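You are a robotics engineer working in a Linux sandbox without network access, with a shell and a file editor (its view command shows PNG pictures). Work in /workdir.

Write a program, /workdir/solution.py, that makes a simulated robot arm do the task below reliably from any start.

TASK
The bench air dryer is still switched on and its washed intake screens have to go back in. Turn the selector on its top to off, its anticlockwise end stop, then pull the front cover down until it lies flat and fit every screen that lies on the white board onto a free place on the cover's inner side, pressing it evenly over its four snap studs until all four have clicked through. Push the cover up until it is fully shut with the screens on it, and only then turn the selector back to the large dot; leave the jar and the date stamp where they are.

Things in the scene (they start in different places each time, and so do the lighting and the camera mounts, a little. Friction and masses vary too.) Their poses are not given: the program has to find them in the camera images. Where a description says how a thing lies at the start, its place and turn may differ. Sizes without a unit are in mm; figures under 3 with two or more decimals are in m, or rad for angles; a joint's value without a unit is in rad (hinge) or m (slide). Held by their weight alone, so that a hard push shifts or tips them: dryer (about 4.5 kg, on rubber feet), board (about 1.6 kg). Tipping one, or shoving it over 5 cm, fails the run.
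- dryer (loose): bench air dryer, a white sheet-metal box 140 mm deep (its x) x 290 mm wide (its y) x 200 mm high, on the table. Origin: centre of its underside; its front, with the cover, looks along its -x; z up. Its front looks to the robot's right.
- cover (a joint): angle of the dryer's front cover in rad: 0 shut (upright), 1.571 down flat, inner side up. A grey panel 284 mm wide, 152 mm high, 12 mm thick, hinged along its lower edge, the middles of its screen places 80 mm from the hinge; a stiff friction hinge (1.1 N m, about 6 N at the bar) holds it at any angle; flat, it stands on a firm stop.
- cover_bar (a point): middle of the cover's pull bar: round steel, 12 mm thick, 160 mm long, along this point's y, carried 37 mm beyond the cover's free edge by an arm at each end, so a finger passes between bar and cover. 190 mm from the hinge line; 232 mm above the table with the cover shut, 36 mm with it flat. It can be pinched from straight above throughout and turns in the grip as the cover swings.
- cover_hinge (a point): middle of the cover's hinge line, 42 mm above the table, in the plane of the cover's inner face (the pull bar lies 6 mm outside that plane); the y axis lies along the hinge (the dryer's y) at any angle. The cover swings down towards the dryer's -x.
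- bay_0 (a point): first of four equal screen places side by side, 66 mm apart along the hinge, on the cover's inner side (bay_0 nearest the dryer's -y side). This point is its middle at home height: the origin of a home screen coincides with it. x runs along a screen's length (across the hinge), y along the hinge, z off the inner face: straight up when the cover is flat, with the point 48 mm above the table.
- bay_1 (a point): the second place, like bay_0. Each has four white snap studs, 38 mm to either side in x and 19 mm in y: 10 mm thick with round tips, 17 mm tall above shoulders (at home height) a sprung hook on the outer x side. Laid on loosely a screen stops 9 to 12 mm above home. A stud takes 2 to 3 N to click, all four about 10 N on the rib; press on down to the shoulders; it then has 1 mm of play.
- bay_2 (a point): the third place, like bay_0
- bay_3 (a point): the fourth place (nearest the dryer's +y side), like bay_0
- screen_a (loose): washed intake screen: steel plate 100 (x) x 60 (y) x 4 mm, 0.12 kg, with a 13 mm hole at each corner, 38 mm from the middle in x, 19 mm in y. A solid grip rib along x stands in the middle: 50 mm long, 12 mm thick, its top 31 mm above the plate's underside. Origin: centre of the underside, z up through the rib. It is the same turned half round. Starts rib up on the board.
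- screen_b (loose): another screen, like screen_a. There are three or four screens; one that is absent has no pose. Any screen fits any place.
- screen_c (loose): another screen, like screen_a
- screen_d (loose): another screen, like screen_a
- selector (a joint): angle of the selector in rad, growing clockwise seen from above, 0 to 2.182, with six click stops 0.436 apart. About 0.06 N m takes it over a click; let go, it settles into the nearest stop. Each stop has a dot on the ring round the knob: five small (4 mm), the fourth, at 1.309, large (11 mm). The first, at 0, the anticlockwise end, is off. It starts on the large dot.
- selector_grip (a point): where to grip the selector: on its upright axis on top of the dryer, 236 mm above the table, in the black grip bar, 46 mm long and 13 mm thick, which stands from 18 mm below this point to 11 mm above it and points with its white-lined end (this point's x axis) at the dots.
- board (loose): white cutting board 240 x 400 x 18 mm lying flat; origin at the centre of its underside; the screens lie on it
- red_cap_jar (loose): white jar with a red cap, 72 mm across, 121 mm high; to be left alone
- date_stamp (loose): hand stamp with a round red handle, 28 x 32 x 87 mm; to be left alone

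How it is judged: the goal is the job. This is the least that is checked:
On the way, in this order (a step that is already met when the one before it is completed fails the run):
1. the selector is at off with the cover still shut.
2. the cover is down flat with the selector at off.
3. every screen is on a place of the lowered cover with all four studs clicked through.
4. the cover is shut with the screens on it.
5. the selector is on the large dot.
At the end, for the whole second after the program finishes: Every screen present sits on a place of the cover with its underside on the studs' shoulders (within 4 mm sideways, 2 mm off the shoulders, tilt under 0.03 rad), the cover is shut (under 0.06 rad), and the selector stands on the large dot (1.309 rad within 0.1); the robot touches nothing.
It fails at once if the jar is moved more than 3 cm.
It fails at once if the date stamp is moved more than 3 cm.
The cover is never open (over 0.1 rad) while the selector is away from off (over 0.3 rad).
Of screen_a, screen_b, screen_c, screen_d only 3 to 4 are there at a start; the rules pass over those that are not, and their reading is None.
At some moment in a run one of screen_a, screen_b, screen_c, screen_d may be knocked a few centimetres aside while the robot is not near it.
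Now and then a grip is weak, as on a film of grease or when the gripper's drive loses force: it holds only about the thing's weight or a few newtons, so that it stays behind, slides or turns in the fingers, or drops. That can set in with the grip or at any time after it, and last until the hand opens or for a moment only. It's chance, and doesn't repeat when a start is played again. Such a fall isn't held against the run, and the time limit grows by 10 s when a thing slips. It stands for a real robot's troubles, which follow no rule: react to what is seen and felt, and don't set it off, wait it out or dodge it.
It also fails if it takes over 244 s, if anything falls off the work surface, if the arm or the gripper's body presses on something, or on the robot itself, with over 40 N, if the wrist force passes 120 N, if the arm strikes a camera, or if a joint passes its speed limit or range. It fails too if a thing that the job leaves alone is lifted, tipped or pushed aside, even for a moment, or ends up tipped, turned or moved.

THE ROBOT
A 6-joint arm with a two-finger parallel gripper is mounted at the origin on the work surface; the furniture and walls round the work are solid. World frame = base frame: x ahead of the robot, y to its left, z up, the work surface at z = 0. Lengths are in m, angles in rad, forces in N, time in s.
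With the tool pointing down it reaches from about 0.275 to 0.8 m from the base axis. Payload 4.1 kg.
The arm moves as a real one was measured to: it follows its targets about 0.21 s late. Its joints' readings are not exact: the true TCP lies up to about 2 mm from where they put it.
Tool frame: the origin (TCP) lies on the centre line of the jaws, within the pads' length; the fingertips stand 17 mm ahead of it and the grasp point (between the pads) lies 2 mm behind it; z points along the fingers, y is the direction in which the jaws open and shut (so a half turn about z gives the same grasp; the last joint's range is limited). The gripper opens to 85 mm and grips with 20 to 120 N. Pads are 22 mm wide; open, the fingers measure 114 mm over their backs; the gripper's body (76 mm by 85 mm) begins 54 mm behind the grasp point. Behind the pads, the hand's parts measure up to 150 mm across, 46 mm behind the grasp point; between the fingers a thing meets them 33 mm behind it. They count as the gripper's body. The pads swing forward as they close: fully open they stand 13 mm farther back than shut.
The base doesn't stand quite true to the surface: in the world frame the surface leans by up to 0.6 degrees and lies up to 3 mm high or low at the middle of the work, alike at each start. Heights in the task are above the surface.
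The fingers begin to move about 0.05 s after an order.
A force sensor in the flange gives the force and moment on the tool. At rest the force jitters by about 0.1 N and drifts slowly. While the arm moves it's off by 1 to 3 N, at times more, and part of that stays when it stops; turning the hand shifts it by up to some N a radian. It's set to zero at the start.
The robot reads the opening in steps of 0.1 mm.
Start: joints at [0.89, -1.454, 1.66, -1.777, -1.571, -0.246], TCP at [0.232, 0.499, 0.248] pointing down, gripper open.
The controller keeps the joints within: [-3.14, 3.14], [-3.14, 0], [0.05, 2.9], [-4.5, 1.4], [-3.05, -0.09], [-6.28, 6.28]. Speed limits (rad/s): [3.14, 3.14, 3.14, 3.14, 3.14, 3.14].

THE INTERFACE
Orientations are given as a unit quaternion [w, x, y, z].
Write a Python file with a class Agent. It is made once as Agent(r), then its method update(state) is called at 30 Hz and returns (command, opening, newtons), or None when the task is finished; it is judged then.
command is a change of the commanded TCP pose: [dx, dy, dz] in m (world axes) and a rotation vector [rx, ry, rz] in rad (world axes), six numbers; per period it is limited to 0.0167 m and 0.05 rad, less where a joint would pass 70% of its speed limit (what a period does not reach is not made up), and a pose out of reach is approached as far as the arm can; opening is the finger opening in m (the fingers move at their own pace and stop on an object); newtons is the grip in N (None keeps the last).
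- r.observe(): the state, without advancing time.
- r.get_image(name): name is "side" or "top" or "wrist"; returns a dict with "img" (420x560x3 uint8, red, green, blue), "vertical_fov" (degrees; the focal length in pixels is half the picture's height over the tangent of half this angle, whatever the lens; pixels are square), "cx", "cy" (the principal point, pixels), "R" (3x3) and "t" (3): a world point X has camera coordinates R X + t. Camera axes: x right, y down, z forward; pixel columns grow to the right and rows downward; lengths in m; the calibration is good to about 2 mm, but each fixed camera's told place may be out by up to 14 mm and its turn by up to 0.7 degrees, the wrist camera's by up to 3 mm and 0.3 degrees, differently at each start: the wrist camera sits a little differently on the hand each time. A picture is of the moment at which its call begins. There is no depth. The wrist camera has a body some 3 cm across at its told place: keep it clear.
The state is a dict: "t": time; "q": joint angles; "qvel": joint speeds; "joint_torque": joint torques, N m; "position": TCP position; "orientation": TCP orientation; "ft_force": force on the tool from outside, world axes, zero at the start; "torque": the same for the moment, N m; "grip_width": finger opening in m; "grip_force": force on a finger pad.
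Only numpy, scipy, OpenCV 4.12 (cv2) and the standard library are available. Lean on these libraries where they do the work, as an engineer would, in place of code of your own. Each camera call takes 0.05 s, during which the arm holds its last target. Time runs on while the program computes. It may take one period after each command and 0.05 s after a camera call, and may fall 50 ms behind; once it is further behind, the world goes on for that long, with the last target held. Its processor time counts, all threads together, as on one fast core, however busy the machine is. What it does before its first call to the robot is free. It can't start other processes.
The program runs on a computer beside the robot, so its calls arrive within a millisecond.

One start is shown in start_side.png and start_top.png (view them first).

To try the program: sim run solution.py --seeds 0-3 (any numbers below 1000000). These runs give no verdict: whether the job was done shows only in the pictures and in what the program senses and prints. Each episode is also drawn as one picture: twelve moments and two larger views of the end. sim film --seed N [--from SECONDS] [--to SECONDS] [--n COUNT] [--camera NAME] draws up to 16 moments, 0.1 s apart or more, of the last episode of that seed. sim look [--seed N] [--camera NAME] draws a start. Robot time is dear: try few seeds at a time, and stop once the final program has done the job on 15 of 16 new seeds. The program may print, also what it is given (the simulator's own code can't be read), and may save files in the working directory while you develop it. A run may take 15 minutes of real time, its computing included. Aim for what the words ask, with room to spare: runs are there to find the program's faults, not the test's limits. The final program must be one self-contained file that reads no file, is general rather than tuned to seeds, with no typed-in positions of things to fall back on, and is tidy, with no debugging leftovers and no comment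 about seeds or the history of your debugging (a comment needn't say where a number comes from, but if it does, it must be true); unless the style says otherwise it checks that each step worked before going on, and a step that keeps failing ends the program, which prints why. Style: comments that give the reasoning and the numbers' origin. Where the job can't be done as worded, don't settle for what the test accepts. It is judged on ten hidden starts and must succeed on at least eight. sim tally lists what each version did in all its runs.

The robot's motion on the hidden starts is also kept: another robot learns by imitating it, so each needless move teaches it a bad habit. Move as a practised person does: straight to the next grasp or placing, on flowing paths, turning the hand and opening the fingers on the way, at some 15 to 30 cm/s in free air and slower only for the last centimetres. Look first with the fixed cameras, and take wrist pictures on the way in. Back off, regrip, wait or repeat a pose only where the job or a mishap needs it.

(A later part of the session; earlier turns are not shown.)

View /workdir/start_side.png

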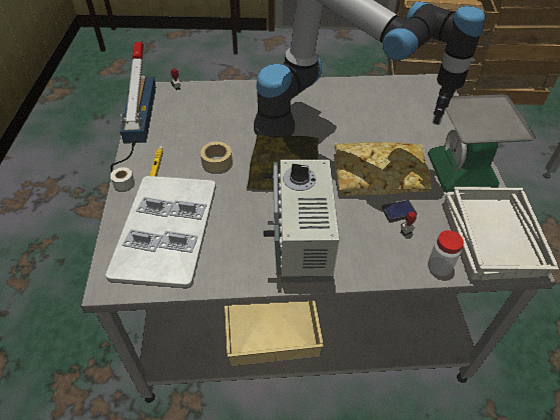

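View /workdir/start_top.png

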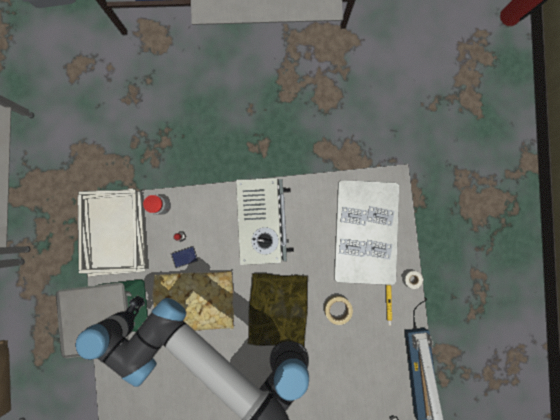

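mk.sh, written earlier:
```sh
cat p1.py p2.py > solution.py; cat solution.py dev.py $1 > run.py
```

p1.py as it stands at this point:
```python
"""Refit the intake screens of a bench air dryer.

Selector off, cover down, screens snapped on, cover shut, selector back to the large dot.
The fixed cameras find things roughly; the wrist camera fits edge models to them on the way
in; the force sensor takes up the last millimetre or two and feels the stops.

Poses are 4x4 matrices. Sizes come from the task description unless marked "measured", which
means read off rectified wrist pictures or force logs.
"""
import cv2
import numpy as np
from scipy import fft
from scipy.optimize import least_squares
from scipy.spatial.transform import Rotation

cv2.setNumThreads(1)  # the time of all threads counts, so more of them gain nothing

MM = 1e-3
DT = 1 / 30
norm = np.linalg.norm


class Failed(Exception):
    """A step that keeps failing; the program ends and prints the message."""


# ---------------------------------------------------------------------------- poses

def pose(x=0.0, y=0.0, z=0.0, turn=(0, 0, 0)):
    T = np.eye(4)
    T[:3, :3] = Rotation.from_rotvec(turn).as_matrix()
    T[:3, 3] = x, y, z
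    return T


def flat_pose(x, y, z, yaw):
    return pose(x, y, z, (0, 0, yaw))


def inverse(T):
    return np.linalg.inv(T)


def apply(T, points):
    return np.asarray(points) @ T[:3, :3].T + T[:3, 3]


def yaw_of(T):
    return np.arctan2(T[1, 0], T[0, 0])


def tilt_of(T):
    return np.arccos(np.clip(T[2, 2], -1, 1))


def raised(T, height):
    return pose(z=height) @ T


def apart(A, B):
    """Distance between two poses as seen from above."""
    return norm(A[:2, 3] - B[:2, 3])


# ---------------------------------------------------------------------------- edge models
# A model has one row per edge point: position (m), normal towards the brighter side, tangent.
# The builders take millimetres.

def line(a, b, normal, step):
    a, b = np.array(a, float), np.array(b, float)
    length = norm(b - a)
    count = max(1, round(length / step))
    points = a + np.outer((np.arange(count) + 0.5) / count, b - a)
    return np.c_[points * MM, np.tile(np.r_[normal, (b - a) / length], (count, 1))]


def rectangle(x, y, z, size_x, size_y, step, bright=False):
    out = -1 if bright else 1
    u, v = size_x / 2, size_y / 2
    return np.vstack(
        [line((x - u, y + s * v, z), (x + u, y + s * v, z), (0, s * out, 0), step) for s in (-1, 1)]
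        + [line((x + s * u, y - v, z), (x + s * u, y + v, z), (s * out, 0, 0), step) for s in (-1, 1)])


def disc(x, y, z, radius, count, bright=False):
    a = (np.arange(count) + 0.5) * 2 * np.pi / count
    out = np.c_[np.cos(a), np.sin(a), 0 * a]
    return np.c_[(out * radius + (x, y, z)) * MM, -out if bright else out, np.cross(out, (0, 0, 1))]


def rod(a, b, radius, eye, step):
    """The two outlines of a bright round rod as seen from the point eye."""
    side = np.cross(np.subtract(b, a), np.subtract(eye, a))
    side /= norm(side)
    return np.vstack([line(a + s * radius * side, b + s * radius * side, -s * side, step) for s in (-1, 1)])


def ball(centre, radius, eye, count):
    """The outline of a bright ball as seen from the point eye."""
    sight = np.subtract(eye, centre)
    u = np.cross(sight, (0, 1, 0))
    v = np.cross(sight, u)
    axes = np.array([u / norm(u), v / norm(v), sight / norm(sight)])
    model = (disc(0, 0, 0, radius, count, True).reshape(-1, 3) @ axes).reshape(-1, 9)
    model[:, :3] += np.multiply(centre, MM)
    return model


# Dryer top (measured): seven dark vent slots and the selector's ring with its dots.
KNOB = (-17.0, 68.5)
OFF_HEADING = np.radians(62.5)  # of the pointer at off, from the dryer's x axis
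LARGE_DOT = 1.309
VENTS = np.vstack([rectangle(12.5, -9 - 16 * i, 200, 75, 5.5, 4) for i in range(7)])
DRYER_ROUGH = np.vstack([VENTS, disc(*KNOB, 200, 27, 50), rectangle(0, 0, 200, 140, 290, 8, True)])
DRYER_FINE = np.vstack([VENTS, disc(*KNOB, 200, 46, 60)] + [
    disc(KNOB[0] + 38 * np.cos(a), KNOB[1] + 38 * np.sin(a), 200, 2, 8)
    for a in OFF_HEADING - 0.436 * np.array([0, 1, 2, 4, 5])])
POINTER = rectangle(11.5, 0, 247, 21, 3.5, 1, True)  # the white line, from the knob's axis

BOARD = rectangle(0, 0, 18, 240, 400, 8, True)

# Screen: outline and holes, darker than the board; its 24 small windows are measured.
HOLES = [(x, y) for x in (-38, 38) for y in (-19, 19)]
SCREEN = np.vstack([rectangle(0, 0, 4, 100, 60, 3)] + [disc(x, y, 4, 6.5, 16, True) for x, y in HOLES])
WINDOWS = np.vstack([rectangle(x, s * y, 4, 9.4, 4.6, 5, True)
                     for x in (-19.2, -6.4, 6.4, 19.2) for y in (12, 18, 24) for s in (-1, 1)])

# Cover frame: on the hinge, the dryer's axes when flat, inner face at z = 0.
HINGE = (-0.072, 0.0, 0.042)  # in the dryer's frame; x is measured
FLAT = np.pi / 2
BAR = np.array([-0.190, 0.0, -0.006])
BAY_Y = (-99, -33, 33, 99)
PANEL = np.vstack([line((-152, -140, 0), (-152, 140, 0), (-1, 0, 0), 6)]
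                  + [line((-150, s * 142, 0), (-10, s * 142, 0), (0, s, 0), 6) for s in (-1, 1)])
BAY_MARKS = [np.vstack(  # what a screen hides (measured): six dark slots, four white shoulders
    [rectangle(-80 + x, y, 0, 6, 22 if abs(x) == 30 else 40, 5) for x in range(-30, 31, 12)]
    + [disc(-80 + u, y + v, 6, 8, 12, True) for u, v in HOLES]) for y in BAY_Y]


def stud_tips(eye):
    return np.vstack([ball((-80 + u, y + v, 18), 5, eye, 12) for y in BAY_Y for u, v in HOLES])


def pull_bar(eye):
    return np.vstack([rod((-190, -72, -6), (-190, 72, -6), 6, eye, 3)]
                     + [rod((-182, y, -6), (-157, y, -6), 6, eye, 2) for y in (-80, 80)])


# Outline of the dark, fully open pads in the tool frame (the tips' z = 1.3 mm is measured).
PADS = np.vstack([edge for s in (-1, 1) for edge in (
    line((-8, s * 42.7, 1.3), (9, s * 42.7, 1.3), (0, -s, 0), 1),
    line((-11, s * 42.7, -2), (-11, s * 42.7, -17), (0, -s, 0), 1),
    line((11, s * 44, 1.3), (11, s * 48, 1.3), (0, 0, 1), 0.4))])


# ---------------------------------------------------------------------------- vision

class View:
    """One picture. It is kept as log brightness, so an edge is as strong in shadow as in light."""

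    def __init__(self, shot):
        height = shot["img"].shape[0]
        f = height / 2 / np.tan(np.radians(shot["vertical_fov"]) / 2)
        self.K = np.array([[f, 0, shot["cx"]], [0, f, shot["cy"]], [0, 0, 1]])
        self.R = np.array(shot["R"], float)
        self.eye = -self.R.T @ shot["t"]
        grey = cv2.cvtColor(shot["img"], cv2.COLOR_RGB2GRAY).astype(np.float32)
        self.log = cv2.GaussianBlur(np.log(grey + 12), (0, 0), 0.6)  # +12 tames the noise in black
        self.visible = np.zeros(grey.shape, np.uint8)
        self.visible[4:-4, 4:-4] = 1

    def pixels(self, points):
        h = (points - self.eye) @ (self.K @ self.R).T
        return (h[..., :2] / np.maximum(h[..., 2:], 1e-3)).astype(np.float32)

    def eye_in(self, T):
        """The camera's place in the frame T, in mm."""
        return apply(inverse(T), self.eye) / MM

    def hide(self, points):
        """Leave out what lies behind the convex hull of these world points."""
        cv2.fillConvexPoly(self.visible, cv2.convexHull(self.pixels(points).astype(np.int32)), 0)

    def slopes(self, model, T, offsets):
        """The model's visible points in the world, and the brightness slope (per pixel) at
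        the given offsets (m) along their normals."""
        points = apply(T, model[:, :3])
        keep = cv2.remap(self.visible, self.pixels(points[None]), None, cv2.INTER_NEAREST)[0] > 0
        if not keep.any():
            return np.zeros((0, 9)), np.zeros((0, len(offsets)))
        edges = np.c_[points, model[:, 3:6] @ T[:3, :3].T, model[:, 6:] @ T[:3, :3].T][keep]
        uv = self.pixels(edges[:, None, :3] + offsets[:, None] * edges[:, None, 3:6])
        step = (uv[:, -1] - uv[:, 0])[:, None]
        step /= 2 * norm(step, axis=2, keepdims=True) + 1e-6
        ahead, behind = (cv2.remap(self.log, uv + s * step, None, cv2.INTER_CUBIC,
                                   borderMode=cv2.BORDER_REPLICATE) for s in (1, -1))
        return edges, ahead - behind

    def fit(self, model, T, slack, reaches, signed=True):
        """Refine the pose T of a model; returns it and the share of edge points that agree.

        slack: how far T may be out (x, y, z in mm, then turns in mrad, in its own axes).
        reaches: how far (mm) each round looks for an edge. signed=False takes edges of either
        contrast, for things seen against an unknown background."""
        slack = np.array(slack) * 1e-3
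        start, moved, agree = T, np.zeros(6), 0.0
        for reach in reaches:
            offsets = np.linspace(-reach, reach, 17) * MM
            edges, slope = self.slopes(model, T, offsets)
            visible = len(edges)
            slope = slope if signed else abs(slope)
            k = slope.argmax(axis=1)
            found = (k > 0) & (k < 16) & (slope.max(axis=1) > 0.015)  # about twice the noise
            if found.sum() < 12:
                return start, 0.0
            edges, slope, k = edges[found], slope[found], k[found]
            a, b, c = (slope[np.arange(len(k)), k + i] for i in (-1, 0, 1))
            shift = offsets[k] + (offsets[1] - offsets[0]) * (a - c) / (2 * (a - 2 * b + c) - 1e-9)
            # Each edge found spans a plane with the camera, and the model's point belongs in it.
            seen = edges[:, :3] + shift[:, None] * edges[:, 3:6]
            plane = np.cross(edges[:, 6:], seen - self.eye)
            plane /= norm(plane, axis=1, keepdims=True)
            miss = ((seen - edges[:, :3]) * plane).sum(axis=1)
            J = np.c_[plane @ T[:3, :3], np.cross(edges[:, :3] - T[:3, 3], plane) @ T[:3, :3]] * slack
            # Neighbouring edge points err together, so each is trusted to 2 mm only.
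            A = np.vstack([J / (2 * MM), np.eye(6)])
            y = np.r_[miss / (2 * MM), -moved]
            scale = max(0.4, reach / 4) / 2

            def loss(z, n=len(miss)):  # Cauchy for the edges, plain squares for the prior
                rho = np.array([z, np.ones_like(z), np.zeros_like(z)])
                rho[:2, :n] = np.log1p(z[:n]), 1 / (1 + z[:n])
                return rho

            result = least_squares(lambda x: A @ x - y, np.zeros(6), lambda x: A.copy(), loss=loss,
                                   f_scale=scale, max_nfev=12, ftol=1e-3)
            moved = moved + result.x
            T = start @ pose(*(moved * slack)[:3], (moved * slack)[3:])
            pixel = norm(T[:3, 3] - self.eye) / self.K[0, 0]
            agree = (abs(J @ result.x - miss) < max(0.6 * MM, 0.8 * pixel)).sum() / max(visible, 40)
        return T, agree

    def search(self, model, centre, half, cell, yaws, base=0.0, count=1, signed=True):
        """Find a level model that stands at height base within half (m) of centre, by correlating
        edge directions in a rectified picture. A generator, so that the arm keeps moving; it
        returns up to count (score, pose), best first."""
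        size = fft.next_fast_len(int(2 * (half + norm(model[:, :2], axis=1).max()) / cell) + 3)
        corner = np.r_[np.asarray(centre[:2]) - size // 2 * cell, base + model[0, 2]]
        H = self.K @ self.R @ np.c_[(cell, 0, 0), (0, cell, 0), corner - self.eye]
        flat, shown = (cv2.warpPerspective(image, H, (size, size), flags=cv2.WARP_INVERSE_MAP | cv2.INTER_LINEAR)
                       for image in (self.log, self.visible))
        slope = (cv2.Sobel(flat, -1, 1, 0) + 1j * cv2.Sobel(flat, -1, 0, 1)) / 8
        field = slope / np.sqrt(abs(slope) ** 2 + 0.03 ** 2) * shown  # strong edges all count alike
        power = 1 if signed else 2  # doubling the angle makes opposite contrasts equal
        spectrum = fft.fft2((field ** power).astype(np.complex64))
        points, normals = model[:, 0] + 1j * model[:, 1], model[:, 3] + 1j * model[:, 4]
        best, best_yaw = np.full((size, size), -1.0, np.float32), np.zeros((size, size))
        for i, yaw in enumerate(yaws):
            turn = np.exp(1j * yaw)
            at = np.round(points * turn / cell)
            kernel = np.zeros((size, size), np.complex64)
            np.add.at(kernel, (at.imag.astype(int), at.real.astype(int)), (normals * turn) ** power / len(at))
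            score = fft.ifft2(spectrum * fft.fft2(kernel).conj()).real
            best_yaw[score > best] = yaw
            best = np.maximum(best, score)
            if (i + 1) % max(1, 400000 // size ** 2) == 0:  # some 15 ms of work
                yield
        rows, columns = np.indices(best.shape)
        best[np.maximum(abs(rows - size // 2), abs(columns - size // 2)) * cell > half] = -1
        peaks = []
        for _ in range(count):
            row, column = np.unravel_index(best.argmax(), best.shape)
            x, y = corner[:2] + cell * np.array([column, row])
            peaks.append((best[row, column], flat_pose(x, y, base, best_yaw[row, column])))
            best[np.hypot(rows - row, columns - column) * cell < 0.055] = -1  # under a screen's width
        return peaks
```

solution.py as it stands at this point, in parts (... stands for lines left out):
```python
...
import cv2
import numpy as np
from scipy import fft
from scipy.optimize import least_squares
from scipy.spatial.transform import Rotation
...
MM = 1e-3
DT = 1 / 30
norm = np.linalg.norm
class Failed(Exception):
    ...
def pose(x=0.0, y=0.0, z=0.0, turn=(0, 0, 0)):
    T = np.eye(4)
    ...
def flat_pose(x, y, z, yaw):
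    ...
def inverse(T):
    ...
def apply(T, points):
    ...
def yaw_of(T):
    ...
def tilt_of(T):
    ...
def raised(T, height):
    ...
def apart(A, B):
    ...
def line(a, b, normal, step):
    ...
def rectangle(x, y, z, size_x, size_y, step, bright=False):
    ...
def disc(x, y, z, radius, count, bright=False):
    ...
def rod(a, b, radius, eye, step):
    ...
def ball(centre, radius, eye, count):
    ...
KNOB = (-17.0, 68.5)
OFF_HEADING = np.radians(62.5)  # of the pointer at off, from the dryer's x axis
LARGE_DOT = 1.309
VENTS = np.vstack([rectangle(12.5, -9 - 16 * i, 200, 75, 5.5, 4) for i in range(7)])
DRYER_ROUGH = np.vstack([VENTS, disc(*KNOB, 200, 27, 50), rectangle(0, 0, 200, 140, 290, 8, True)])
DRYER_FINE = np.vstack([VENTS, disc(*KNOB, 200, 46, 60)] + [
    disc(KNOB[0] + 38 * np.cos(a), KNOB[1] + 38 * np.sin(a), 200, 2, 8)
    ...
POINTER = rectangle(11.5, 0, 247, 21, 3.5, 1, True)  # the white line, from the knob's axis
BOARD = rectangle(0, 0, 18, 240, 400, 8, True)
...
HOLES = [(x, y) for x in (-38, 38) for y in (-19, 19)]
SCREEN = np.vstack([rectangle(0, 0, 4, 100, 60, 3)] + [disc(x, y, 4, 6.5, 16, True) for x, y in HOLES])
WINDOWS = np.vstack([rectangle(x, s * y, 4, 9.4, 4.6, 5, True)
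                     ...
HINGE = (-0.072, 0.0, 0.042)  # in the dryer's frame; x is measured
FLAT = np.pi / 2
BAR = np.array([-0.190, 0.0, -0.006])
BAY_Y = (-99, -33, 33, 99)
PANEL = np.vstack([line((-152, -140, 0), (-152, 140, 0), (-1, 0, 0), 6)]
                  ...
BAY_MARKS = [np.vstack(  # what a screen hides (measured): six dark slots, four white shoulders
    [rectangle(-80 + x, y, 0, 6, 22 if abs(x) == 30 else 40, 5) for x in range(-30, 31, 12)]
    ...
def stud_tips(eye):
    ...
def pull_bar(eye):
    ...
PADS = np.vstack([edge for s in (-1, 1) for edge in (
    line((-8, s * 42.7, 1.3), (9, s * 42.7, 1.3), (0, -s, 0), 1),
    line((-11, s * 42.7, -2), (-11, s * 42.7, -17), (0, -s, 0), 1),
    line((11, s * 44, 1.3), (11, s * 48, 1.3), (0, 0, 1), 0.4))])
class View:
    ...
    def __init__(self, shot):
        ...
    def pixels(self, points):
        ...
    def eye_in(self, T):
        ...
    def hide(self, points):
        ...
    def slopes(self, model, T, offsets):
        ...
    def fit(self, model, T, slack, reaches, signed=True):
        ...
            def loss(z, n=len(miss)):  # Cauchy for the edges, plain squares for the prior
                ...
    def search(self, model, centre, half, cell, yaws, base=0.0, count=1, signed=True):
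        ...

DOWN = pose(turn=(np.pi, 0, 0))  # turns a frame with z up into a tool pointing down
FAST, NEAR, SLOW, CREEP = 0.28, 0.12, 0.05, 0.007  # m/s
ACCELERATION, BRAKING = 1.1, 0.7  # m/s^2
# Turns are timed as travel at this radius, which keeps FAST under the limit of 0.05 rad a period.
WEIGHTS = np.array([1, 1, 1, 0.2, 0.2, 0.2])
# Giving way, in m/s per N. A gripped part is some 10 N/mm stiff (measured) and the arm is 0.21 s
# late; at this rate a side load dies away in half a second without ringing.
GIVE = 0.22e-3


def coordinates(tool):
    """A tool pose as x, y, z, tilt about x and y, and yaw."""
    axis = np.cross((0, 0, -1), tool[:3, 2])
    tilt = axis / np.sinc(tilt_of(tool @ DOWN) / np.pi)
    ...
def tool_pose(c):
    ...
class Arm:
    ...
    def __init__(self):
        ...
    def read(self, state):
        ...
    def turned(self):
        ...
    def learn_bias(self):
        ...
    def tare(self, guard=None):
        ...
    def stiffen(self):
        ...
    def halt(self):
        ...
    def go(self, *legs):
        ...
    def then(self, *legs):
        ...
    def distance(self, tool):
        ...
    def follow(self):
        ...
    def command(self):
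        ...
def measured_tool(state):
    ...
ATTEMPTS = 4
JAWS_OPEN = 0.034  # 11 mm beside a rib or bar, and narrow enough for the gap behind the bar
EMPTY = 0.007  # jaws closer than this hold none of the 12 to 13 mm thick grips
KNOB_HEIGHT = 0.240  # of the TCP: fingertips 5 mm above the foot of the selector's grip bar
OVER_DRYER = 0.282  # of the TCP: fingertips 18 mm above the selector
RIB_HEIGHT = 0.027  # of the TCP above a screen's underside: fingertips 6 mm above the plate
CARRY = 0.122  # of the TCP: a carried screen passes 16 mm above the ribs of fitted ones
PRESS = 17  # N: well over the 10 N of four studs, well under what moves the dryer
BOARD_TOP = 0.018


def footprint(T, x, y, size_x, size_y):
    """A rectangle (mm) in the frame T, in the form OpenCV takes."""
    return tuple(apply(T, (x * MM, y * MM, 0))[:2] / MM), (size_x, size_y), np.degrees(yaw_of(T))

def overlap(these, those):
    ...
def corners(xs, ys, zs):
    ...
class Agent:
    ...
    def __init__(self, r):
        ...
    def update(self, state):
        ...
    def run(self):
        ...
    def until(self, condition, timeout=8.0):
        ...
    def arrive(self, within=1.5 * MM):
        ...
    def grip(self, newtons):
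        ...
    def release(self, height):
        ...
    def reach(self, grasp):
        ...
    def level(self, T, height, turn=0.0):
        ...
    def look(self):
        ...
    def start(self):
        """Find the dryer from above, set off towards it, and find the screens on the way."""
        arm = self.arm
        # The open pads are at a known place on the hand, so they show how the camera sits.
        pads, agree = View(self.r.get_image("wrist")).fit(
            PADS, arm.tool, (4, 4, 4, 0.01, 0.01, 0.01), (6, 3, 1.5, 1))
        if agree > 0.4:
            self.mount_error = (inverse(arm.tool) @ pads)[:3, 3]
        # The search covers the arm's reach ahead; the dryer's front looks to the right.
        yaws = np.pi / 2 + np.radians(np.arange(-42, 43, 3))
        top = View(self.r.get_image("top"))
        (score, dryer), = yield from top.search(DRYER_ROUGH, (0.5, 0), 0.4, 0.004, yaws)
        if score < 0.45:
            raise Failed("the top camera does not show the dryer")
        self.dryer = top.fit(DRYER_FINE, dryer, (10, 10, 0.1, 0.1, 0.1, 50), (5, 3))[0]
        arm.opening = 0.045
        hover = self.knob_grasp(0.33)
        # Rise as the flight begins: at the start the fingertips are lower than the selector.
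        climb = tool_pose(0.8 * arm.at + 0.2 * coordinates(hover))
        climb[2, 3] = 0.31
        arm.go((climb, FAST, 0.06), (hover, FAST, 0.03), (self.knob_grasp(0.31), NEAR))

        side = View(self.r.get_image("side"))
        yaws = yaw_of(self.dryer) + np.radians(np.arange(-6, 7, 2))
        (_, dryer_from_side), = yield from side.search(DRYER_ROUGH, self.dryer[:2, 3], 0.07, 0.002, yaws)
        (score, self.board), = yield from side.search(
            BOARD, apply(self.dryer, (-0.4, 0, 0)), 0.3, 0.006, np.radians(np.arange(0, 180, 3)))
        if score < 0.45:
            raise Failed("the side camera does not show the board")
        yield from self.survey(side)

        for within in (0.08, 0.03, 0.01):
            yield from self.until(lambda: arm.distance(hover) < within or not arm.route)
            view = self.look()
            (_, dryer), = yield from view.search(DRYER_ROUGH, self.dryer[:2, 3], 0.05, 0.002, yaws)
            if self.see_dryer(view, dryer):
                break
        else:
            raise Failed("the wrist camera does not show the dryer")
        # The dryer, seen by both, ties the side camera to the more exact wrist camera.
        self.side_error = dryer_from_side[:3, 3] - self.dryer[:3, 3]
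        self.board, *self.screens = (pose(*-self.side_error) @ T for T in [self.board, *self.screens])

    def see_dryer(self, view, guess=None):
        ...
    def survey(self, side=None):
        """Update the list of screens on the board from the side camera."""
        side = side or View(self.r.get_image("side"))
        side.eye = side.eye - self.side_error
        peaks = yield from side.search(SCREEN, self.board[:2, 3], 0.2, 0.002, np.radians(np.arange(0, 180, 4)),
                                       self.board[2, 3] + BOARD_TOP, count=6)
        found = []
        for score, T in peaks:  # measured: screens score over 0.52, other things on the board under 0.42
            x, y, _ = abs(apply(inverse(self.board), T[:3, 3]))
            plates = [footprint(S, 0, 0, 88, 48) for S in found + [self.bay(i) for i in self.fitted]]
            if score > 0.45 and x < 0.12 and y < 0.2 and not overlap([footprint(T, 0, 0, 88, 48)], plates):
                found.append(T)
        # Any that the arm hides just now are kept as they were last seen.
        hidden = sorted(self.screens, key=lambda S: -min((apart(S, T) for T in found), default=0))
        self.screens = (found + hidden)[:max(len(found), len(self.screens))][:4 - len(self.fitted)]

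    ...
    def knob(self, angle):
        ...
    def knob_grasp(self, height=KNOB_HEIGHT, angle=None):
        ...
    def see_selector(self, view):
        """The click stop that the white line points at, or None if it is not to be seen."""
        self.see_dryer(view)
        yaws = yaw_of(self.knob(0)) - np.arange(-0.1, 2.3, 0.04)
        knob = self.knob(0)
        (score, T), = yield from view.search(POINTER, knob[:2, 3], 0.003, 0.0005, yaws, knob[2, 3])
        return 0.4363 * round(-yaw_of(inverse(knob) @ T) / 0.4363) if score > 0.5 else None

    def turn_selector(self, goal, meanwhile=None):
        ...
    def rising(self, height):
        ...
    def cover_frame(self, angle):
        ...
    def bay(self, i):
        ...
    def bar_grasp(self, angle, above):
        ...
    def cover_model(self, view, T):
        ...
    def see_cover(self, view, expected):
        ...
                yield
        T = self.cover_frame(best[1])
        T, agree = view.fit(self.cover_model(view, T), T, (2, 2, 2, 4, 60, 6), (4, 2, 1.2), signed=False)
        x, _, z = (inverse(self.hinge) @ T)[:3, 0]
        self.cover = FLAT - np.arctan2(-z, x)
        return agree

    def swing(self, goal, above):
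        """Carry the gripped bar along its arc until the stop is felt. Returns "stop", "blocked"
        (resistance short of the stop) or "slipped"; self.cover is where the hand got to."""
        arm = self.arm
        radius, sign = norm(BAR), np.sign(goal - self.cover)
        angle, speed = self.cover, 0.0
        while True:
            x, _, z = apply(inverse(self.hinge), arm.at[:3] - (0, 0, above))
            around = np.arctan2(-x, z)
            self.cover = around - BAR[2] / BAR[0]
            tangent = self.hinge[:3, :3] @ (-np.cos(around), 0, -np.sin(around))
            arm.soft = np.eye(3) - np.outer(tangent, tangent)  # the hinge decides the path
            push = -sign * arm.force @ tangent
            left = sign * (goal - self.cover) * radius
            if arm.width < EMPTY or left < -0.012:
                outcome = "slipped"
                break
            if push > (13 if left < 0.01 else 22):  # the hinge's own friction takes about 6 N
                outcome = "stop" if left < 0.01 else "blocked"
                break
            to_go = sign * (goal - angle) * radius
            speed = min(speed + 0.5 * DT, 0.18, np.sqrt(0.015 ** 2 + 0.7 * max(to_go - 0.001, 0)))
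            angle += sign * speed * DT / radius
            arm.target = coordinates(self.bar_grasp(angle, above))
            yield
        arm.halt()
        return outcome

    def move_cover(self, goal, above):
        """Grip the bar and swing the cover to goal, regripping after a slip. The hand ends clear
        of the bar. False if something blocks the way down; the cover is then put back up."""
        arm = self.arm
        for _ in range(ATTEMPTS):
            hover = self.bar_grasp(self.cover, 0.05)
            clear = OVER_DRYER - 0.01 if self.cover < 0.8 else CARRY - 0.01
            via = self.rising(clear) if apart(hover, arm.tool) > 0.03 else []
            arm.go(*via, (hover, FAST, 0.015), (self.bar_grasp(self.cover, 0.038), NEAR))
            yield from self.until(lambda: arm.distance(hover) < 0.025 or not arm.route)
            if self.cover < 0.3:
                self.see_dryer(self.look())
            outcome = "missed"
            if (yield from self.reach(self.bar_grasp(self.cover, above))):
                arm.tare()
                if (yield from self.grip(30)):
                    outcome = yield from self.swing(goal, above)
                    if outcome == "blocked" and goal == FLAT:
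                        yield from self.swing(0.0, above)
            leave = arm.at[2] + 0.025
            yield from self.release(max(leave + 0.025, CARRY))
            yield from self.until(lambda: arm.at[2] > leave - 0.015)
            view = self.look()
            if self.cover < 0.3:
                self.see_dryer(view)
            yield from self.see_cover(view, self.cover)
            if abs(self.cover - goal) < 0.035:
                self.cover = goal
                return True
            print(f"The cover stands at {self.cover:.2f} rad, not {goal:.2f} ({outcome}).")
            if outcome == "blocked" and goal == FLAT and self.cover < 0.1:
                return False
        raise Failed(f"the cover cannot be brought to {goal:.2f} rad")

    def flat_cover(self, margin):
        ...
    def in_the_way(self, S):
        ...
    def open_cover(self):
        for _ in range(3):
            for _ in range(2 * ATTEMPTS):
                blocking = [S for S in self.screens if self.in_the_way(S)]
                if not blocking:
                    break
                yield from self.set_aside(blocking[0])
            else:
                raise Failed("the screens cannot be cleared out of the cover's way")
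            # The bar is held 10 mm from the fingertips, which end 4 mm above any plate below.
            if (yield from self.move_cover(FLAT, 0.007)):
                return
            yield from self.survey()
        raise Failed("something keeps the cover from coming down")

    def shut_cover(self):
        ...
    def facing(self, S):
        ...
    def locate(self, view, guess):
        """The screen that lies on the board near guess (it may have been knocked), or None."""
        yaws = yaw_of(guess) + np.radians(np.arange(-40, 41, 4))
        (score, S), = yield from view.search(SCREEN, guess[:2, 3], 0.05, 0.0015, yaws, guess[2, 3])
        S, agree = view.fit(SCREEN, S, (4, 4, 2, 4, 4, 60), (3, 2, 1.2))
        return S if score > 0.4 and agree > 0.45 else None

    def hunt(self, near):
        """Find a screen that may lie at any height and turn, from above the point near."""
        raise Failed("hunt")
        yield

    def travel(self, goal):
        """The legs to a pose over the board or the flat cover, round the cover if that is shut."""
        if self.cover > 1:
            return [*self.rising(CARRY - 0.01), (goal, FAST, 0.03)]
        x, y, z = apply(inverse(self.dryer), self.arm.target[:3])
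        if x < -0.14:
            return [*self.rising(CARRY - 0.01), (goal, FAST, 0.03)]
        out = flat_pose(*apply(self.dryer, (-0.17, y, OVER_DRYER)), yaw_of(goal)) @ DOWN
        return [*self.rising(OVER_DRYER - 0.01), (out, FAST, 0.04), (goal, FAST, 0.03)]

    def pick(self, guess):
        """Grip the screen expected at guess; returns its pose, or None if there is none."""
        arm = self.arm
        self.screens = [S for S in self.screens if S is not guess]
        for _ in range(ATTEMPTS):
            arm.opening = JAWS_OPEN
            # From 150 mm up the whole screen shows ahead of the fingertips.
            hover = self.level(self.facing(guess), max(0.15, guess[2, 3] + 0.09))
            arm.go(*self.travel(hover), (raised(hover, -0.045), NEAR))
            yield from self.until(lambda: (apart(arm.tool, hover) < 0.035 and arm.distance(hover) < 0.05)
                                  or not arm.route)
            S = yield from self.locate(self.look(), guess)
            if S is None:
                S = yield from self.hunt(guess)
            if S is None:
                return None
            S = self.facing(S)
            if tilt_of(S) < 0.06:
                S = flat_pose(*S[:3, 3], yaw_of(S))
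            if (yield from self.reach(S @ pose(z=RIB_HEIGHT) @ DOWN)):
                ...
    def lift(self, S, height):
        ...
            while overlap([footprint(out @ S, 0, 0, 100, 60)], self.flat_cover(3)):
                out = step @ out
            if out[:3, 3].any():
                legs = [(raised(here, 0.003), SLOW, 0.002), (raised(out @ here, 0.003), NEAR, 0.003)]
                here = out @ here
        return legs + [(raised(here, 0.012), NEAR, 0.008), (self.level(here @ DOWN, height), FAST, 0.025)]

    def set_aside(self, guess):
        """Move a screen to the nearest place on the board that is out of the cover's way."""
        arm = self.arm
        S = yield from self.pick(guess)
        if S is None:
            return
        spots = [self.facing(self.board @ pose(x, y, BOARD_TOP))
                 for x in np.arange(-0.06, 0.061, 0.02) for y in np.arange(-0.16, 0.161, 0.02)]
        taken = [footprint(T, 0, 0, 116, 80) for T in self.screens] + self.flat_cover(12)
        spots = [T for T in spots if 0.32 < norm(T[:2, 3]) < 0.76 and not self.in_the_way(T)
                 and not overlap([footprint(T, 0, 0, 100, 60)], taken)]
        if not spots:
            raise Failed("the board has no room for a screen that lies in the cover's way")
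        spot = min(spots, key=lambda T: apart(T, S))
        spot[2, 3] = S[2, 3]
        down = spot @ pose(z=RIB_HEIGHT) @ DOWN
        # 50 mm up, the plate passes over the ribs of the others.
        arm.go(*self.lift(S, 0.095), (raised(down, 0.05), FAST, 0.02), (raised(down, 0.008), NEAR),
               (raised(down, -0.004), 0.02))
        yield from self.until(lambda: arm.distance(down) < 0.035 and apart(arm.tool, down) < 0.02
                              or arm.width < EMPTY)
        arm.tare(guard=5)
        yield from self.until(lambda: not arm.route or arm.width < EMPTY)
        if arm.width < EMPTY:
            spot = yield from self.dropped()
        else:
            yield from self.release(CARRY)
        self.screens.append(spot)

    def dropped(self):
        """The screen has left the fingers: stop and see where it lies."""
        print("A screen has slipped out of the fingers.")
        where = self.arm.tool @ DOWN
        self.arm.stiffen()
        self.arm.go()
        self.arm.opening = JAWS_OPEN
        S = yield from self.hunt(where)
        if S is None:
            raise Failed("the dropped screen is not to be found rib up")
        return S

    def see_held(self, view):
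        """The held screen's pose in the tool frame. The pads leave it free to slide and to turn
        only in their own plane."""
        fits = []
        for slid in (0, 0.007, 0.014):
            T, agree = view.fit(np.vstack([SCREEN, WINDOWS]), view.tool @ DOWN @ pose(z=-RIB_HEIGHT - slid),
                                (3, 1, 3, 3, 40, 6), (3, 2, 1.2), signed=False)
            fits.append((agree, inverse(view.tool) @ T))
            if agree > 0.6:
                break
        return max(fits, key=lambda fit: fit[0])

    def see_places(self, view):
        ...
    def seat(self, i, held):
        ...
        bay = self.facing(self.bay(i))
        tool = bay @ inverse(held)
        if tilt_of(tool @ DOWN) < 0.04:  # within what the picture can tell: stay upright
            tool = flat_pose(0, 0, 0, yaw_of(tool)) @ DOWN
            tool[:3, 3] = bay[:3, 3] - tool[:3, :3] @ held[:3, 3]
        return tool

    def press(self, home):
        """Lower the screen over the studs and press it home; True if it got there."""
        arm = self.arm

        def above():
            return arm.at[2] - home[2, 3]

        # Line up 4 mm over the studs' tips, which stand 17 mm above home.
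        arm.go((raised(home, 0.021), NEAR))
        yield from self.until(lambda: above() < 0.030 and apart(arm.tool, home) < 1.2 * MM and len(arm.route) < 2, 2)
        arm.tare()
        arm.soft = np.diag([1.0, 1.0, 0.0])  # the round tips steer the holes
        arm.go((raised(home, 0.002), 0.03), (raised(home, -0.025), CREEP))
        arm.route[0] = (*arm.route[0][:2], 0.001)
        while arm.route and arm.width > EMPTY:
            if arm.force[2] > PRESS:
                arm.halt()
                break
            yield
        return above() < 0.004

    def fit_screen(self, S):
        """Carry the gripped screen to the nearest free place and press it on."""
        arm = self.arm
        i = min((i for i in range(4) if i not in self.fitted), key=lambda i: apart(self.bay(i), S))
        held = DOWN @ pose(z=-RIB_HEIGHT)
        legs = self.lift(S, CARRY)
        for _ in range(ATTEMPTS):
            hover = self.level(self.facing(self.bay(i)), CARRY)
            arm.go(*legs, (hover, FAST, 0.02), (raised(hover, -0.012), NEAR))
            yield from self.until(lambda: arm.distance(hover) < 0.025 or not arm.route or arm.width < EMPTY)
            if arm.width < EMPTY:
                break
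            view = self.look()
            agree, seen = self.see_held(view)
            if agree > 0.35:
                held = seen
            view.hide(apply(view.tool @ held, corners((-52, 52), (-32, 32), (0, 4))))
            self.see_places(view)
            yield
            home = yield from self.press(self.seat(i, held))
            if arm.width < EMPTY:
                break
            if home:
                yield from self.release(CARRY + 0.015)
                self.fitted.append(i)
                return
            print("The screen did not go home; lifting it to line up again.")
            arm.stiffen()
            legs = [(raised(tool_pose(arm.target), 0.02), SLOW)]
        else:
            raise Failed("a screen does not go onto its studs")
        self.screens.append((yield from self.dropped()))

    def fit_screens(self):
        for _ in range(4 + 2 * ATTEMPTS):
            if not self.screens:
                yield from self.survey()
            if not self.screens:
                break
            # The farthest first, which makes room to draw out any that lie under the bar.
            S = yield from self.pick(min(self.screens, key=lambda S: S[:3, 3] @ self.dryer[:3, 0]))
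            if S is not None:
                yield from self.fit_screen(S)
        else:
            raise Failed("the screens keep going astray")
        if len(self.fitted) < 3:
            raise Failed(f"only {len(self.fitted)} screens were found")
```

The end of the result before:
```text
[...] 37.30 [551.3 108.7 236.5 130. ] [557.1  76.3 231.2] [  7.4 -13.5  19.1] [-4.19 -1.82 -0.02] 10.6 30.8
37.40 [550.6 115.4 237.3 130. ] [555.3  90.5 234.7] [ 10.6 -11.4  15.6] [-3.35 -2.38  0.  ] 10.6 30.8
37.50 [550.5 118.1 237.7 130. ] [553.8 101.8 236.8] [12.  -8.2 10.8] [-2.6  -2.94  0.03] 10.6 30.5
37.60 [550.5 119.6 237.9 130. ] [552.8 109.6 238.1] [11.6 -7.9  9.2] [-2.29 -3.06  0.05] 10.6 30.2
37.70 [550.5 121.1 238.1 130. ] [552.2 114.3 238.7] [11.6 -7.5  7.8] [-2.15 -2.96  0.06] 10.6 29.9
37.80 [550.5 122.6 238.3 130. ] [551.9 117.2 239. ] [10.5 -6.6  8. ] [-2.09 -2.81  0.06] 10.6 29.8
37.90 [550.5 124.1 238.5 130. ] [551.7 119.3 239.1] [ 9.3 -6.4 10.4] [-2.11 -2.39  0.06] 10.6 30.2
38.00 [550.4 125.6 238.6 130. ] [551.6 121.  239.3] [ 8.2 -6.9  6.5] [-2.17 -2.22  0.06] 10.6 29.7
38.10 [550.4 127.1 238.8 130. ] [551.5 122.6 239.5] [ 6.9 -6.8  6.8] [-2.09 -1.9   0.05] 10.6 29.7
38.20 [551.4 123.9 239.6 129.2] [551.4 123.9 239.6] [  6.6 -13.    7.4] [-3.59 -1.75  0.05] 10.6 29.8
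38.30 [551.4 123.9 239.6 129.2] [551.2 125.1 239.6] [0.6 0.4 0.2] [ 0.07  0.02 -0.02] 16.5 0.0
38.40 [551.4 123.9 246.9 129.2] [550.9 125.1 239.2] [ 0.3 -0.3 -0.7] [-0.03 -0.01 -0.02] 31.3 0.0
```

```bash
cd /workdir; cat > ed.py <<'E'
def sub(f,a,b):
    s=open(f).read();assert s.count(a)==1,(s.count(a),a);open(f,'w').write(s.replace(a,b))
def between(f,a,b,new):
    s=open(f).read();i=s.index(a);j=s.index(b,i);open(f,'w').write(s[:i]+new+s[j:])
E
python3 - <<'E'
from ed import *
sub('p2.py','''late; at this rate a side load dies away in half a second without ringing.
GIVE = 0.22e-3''','''late; at this rate a side load dies away in half a second without ringing.
GIVE = 0.33e-3''')
between('p2.py','    def swing(','    def move_cover','''    def swing(self, goal, above):
        """Carry the gripped bar along its arc until the stop is felt. Returns "stop", "blocked"
        (resistance short of the stop) or "slipped"; self.cover is where the hand got to.

        The hinge's friction takes about 6 N and some 10 N against a stop rocks the dryer
        (measured), so the stop is met at a creep and told by a small rise over the friction."""
        arm = self.arm
        radius, sign = norm(BAR), np.sign(goal - self.cover)
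        angle, speed, pushes, friction = self.cover, 0.0, [], 6.0
        while True:
            x, _, z = apply(inverse(self.hinge), arm.at[:3] - (0, 0, above))
            around = np.arctan2(-x, z)
            self.cover = around - BAR[2] / BAR[0]
            tangent = self.hinge[:3, :3] @ (-np.cos(around), 0, -np.sin(around))
            arm.soft = np.eye(3) - np.outer(tangent, tangent)  # the hinge decides the path
            pushes.append(-sign * arm.force @ tangent)
            push = np.mean(pushes[-2:])
            left = sign * (goal - self.cover) * radius
            if left > 0.005 and len(pushes) > 15:
                friction = np.median(pushes[-10:])
            if arm.width < EMPTY or left < -0.006:
                outcome = "slipped"
                break
            if left < 0.008 and push > friction + (2.5 if left < 0.002 else 5):
                outcome = "stop"
                break
            if push > (20 if goal == 0 else 14):  # on the way up the screens are lifted too
                outcome = "blocked"
                break
            to_go = sign * (goal - angle) * radius
            speed = min(speed + 0.4 * DT, 0.15, np.sqrt(0.011 ** 2 + 0.6 * max(to_go - 0.002, 0)))
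            angle += sign * speed * DT / radius
            arm.target = coordinates(self.bar_grasp(angle, above))
            yield
        arm.halt()
        return outcome

''')
sub('p2.py','self.grip(30)','self.grip(25)')
between('p2.py','    def hunt(','    def travel','''    def hunt(self, near):
        """Find a screen that may lie at any height, turn and slant around the pose near, or None."""
        arm = self.arm
        arm.opening = 0.085  # out of the picture
        x, y, _ = apply(inverse(self.dryer), near[:3, 3])
        spot = self.dryer @ pose(min(x, -0.15), y)
        arm.go(*self.travel(self.level(spot, 0.19, np.pi)))
        yield from self.arrive(0.01)
        view = self.look()
        known = self.screens + [self.bay(i) for i in self.fitted]
        slants = [(0.3 * np.cos(a), 0.3 * np.sin(a), 0) for a in np.radians(np.arange(0, 360, 45))]
        best = (0, None)
        for turns in ([(0, 0, 0)], slants):  # most likely it lies level
            peaks = []
            for turn in turns:
                for height in (0.005, 0.025, 0.045, 0.065):  # from the table up to the studs' tips
                    found = yield from view.search(SCREEN_FULL, pose(*near[:2, 3], height, turn), 0.11, 0.002,
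                                                   np.radians(np.arange(0, 180, 5)), count=4, signed=False)
                    peaks += [peak for peak in found if all(apart(peak[1], T) > 0.02 for T in known)]
            for _, S in sorted(peaks, key=lambda peak: -peak[0])[:8]:
                S, agree = view.fit(SCREEN_FULL, S, (5, 5, 15, 200, 200, 80), (2.5, 2.5, 2, 1.2), signed=False)
                if agree > best[0] and -0.01 < S[2, 3] < 0.09:
                    best = (agree, S)
                yield
            if best[0] > 0.62:
                break
        arm.opening = JAWS_OPEN
        return best[1] if best[0] > 0.5 else None

''')
sub('p1.py','''WINDOWS = np.vstack([rectangle(x, s * y, 4, 9.4, 4.6, 5, True)
                     for x in (-19.2, -6.4, 6.4, 19.2) for y in (12, 18, 24) for s in (-1, 1)])''','''SCREEN_FULL = np.vstack([SCREEN] + [rectangle(x, s * y, 4, 9.4, 4.6, 5, True)
                                    for x in (-19.2, -6.4, 6.4, 19.2) for y in (12, 18, 24) for s in (-1, 1)])''')
sub('p2.py','np.vstack([SCREEN, WINDOWS])','SCREEN_FULL')
between('p1.py','    def search(','        flat, shown','''    def search(self, model, plane, half, cell, yaws, count=1, signed=True):
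        """Find a model that stands on the xy plane of the pose plane, within half (m) of its
        origin and turned by one of yaws, by correlating edge directions in a rectified picture.
        A generator, so that the arm keeps moving; it returns count (score, pose), best first."""
        size = fft.next_fast_len(int(2 * (half + norm(model[:, :2], axis=1).max()) / cell) + 3)
        corner = plane @ pose(-(size // 2) * cell, -(size // 2) * cell)
        H = self.K @ self.R @ np.c_[plane[:3, :2] * cell, apply(corner, (0, 0, model[0, 2])) - self.eye]
''')
sub('p1.py','''            x, y = corner[:2] + cell * np.array([column, row])
            peaks.append((best[row, column], flat_pose(x, y, base, best_yaw[row, column])))''','''            peaks.append((best[row, column], corner @ flat_pose(column * cell, row * cell, 0, best_yaw[row, column])))''')
sub('p2.py','(0.5, 0), 0.4','pose(x=0.5), 0.4')
sub('p2.py','yaws = yaw_of(self.dryer) + np.radians(np.arange(-6, 7, 2))','yaws = np.radians(np.arange(-6, 7, 2))')
sub('p2.py','self.dryer[:2, 3], 0.07','self.dryer, 0.07')
sub('p2.py','self.dryer[:2, 3], 0.05','self.dryer, 0.05')
sub('p2.py','apply(self.dryer, (-0.4, 0, 0)), 0.3','self.dryer @ pose(x=-0.4), 0.3')
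sub('p2.py','''SCREEN, self.board[:2, 3], 0.2, 0.002, np.radians(np.arange(0, 180, 4)),
                                       self.board[2, 3] + BOARD_TOP, count=6)''','''SCREEN, raised(self.board, BOARD_TOP), 0.19, 0.002,
                                       np.radians(np.arange(0, 180, 4)), count=6)''')
between('p2.py','        yaws = yaw_of(self.knob(0))','        return 0.4363','''        knob = self.knob(0)
        (score, T), = yield from view.search(POINTER, knob, 0.003, 0.0005, -np.arange(-0.1, 2.3, 0.04))
''')
between('p2.py','        yaws = yaw_of(guess) +','        S, agree','''        plane = flat_pose(*guess[:3, 3], yaw_of(guess))
        (score, S), = yield from view.search(SCREEN, plane, 0.05, 0.0015, np.radians(np.arange(-40, 41, 4)))
''')
# pick: a screen that the hunt has just shown needs no second look
between('p2.py','    def pick(','    def lift','''    def find(self, guess):
        """Fly to the screen expected at guess, looking on the way in; its pose, or None."""
        arm = self.arm
        self.screens = [S for S in self.screens if S is not guess]
        # From 150 mm up the whole screen shows ahead of the fingertips.
        hover = self.level(self.facing(guess), 0.15)
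        arm.go(*self.travel(hover), (raised(hover, -0.045), NEAR))
        yield from self.until(lambda: not arm.route or (apart(arm.tool, hover) < 0.035 and arm.distance(hover) < 0.05))
        S = yield from self.locate(self.look(), guess)
        return S if S is not None else (yield from self.hunt(guess))

    def pick(self, S):
        """Grip the screen seen at S by its rib; returns its pose."""
        arm = self.arm
        for _ in range(ATTEMPTS):
            S = self.facing(S)
            if tilt_of(S) < 0.06:
                S = flat_pose(*S[:3, 3], yaw_of(S))
            if (yield from self.reach(S @ pose(z=RIB_HEIGHT) @ DOWN)):
                arm.tare()
                if (yield from self.grip(50)):
                    arm.stiffen()
                    return S
            yield from self.release(CARRY)
            S = yield from self.recover("The grip on a screen missed.", S)
        raise Failed("a screen cannot be gripped")

''')
between('p2.py','    def set_aside(','        spots = [self','''    def set_aside(self, S):
        """Move a screen to the nearest place on the board that is out of the cover's way."""
        arm = self.arm
        S = yield from self.pick(S)
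''')
between('p2.py','        if arm.width < EMPTY:\n            spot =','    def see_held','''        if arm.width < EMPTY:
            spot = yield from self.recover("A screen has slipped out of the fingers.", arm.tool)
        else:
            yield from self.release(CARRY)
        self.screens.append(spot)

    def recover(self, mishap, near):
        print(mishap, "Looking where it lies.")
        self.arm.stiffen()
        S = yield from self.hunt(near)
        if S is None:
            raise Failed("a screen is not to be found rib up")
        return S

''')
sub('p2.py','''                yield from self.set_aside(blocking[0])
''','''                S = yield from self.find(blocking[0])
                if S is not None:
                    yield from self.set_aside(S)
''')
s=open('p2.py').read();s=s[:s.index('    def press(')]+'''    def press(self, home):
        """Lower the screen over the studs and press it on. Returns how far above home it stopped."""
        arm = self.arm

        def above():
            return arm.at[2] - home[2, 3]

        if above() > LOOSE:  # line up 4 mm over the studs' tips, which stand 17 mm above home
            arm.go((raised(home, 0.021), NEAR))
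            yield from self.until(lambda: above() < 0.030 and apart(arm.tool, home) < 1.5 * MM, 2)
        arm.tare()
        arm.soft = np.diag([1.0, 1.0, 0.0])  # the round tips steer the holes
        # The creep goes on 9 mm past home: a rib that slides brings the fingertips onto the plate after 6.
        arm.go((raised(home, 0.002), 0.03, 0.001), (raised(home, -0.009), CREEP))
        loaded = 0.0
        while arm.route and arm.width > EMPTY:
            push = arm.force[2]
            at_home = above() < 0.002
            loaded = loaded + DT if at_home and push > 9 else 0.0  # a lasting load: the dryer is giving
            if push > (PRESS if at_home else JAM) or loaded > 0.4:
                break
            yield
        arm.halt()
        return above()

    def see_fitted(self, view, i):
        """The pose of the screen on place i if the picture shows that it stands proud, else None."""
        bay = self.facing(self.bay(i))
        fits = [view.fit(SCREEN_FULL, raised(bay, height), (1.5, 1.5, 4, 60, 60, 15), (2.5, 2, 1.2), signed=False)
                for height in (0, 0.009)]
        S, agree = max(fits, key=lambda fit: fit[1])
        highest = apply(inverse(bay) @ S, corners((-38, 38), (-19, 19), (0,)))[:, 2].max()
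        return S if agree > 0.45 and highest > 0.005 else None  # a hook not through holds it 9 mm up

    def carry(self, S, i):
        """Bring the gripped screen over place i; the tool pose that seats it, or None if it fell."""
        arm = self.arm
        hover = self.level(self.facing(self.bay(i)), CARRY)
        arm.go(*self.lift(S, CARRY), (hover, FAST, 0.02), (raised(hover, -0.012), NEAR))
        yield from self.until(lambda: arm.width < EMPTY or not arm.route
                              or (len(arm.route) < 3 and arm.distance(hover) < 0.025))
        if arm.width < EMPTY:
            return None
        view = self.look()
        agree, held = self.see_held(view)
        if agree < 0.35:
            held = DOWN @ pose(z=-RIB_HEIGHT)
        view.hide(apply(view.tool @ held, corners((-52, 52), (-32, 32), (0, 4))))
        self.see_places(view)
        return self.seat(i, held)

    def fit_screen(self, S):
        """Take the screen seen at S to the nearest free place and press it on."""
        arm = self.arm
        for _ in range(ATTEMPTS + 2):
            S = yield from self.pick(S)
            i = min((i for i in range(4) if i not in self.fitted), key=lambda i: apart(self.bay(i), S))
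            bay = self.facing(self.bay(i))
            offset = inverse(bay) @ S
            if norm(offset[:2, 3]) < 0.004 and offset[2, 3] < LOOSE and abs(yaw_of(offset)) < 0.1:
                # Already over the studs; lifting it by a hook that has clicked would raise the cover.
                home = flat_pose(*S[:2, 3], bay[2, 3] + RIB_HEIGHT, yaw_of(S)) @ DOWN
            else:
                home = yield from self.carry(S, i)
            if home is not None:
                short = yield from self.press(home)
                if short > LOOSE and arm.width > EMPTY:
                    print("The screen stands on the studs' tips; lifting it to line up again.")
                    arm.stiffen()
                    home = yield from self.carry(bay, i)
                    if home is not None:
                        short = yield from self.press(home)
            if home is None or arm.width < EMPTY:
                S = yield from self.recover("A screen has slipped out of the fingers.", arm.tool)
                continue
            leave = arm.at[2] + 0.010
            yield from self.release(CARRY + 0.015)
            yield from self.until(lambda: arm.at[2] > leave, 1)
            S = self.see_fitted(self.look(), i)
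            if S is None and short < 0.004:
                self.fitted.append(i)
                return
            if S is None:
                S = yield from self.recover("A screen did not go home.", bay)
            else:
                print("A screen stands proud of its shoulders; pressing it again.")
        raise Failed("a screen does not go onto its studs")

    def fit_screens(self):
        for _ in range(4 + ATTEMPTS):
            if not self.screens and len(self.fitted) < 4:
                yield from self.survey()
            if not self.screens:
                break
            # The farthest first, which makes room to draw out any that lie under the bar.
            S = yield from self.find(min(self.screens, key=lambda S: S[:3, 3] @ self.dryer[:3, 0]))
            if S is not None:
                yield from self.fit_screen(S)
        else:
            raise Failed("a screen seen from the side is not where the wrist camera looks")
        if len(self.fitted) < 3:
            raise Failed(f"only {len(self.fitted)} screens were found")
'''
open('p2.py','w').write(s)
sub('p2.py','PRESS = 17  # N: well over the 10 N of four studs, well under what moves the dryer\n','''LOOSE = 0.014  # above home: lower than this, the studs are in the holes
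PRESS = 14  # N on the shoulders: over the 10 N of four studs, under the 20 N or so that rock the dryer
JAM = 22  # N: more than this on the way down is not the hooks
''')
E
sh mk.sh; sim run run.py --seeds 0,6,11,25 2>&1 || true
```

```text
seed 0: ran (58.73 s)
  peaks (forces smoothed over 0.04 s; joint_speed as a share of its limit): {'wrist_N': 30.34, 'joint_speed': 0.44}
  printed:
    A screen has slipped out of the fingers. Looking where it lies.
    Done at 57.3 s: 3 screens fitted, cover shut, dryer on.
    KEY r66691
seed 6: ran (45.35 s)
  peaks (forces smoothed over 0.04 s; joint_speed as a share of its limit): {'wrist_N': 24.87, 'joint_speed': 0.46}
  printed:
    Done at 44.0 s: 3 screens fitted, cover shut, dryer on.
    KEY r39422
seed 11: ran (58.38 s)
  peaks (forces smoothed over 0.04 s; joint_speed as a share of its limit): {'wrist_N': 25.33, 'joint_speed': 0.46}
  printed:
    Done at 57.0 s: 4 screens fitted, cover shut, dryer on.
    KEY r72671
seed 25: ran (57.18 s)
  peaks (forces smoothed over 0.04 s; joint_speed as a share of its limit): {'wrist_N': 26.04, 'joint_speed': 0.45}
  printed:
    Done at 55.8 s: 4 screens fitted, cover shut, dryer on.
    KEY r70411
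seed 0 drawn, picture: /workdir/pics/film_49_0.png
seed 6 drawn, picture: /workdir/pics/film_49_6.png
seed 11 drawn, picture: /workdir/pics/film_49_11.png
seed 25 drawn, picture: /workdir/pics/film_49_25.png
4 run
```

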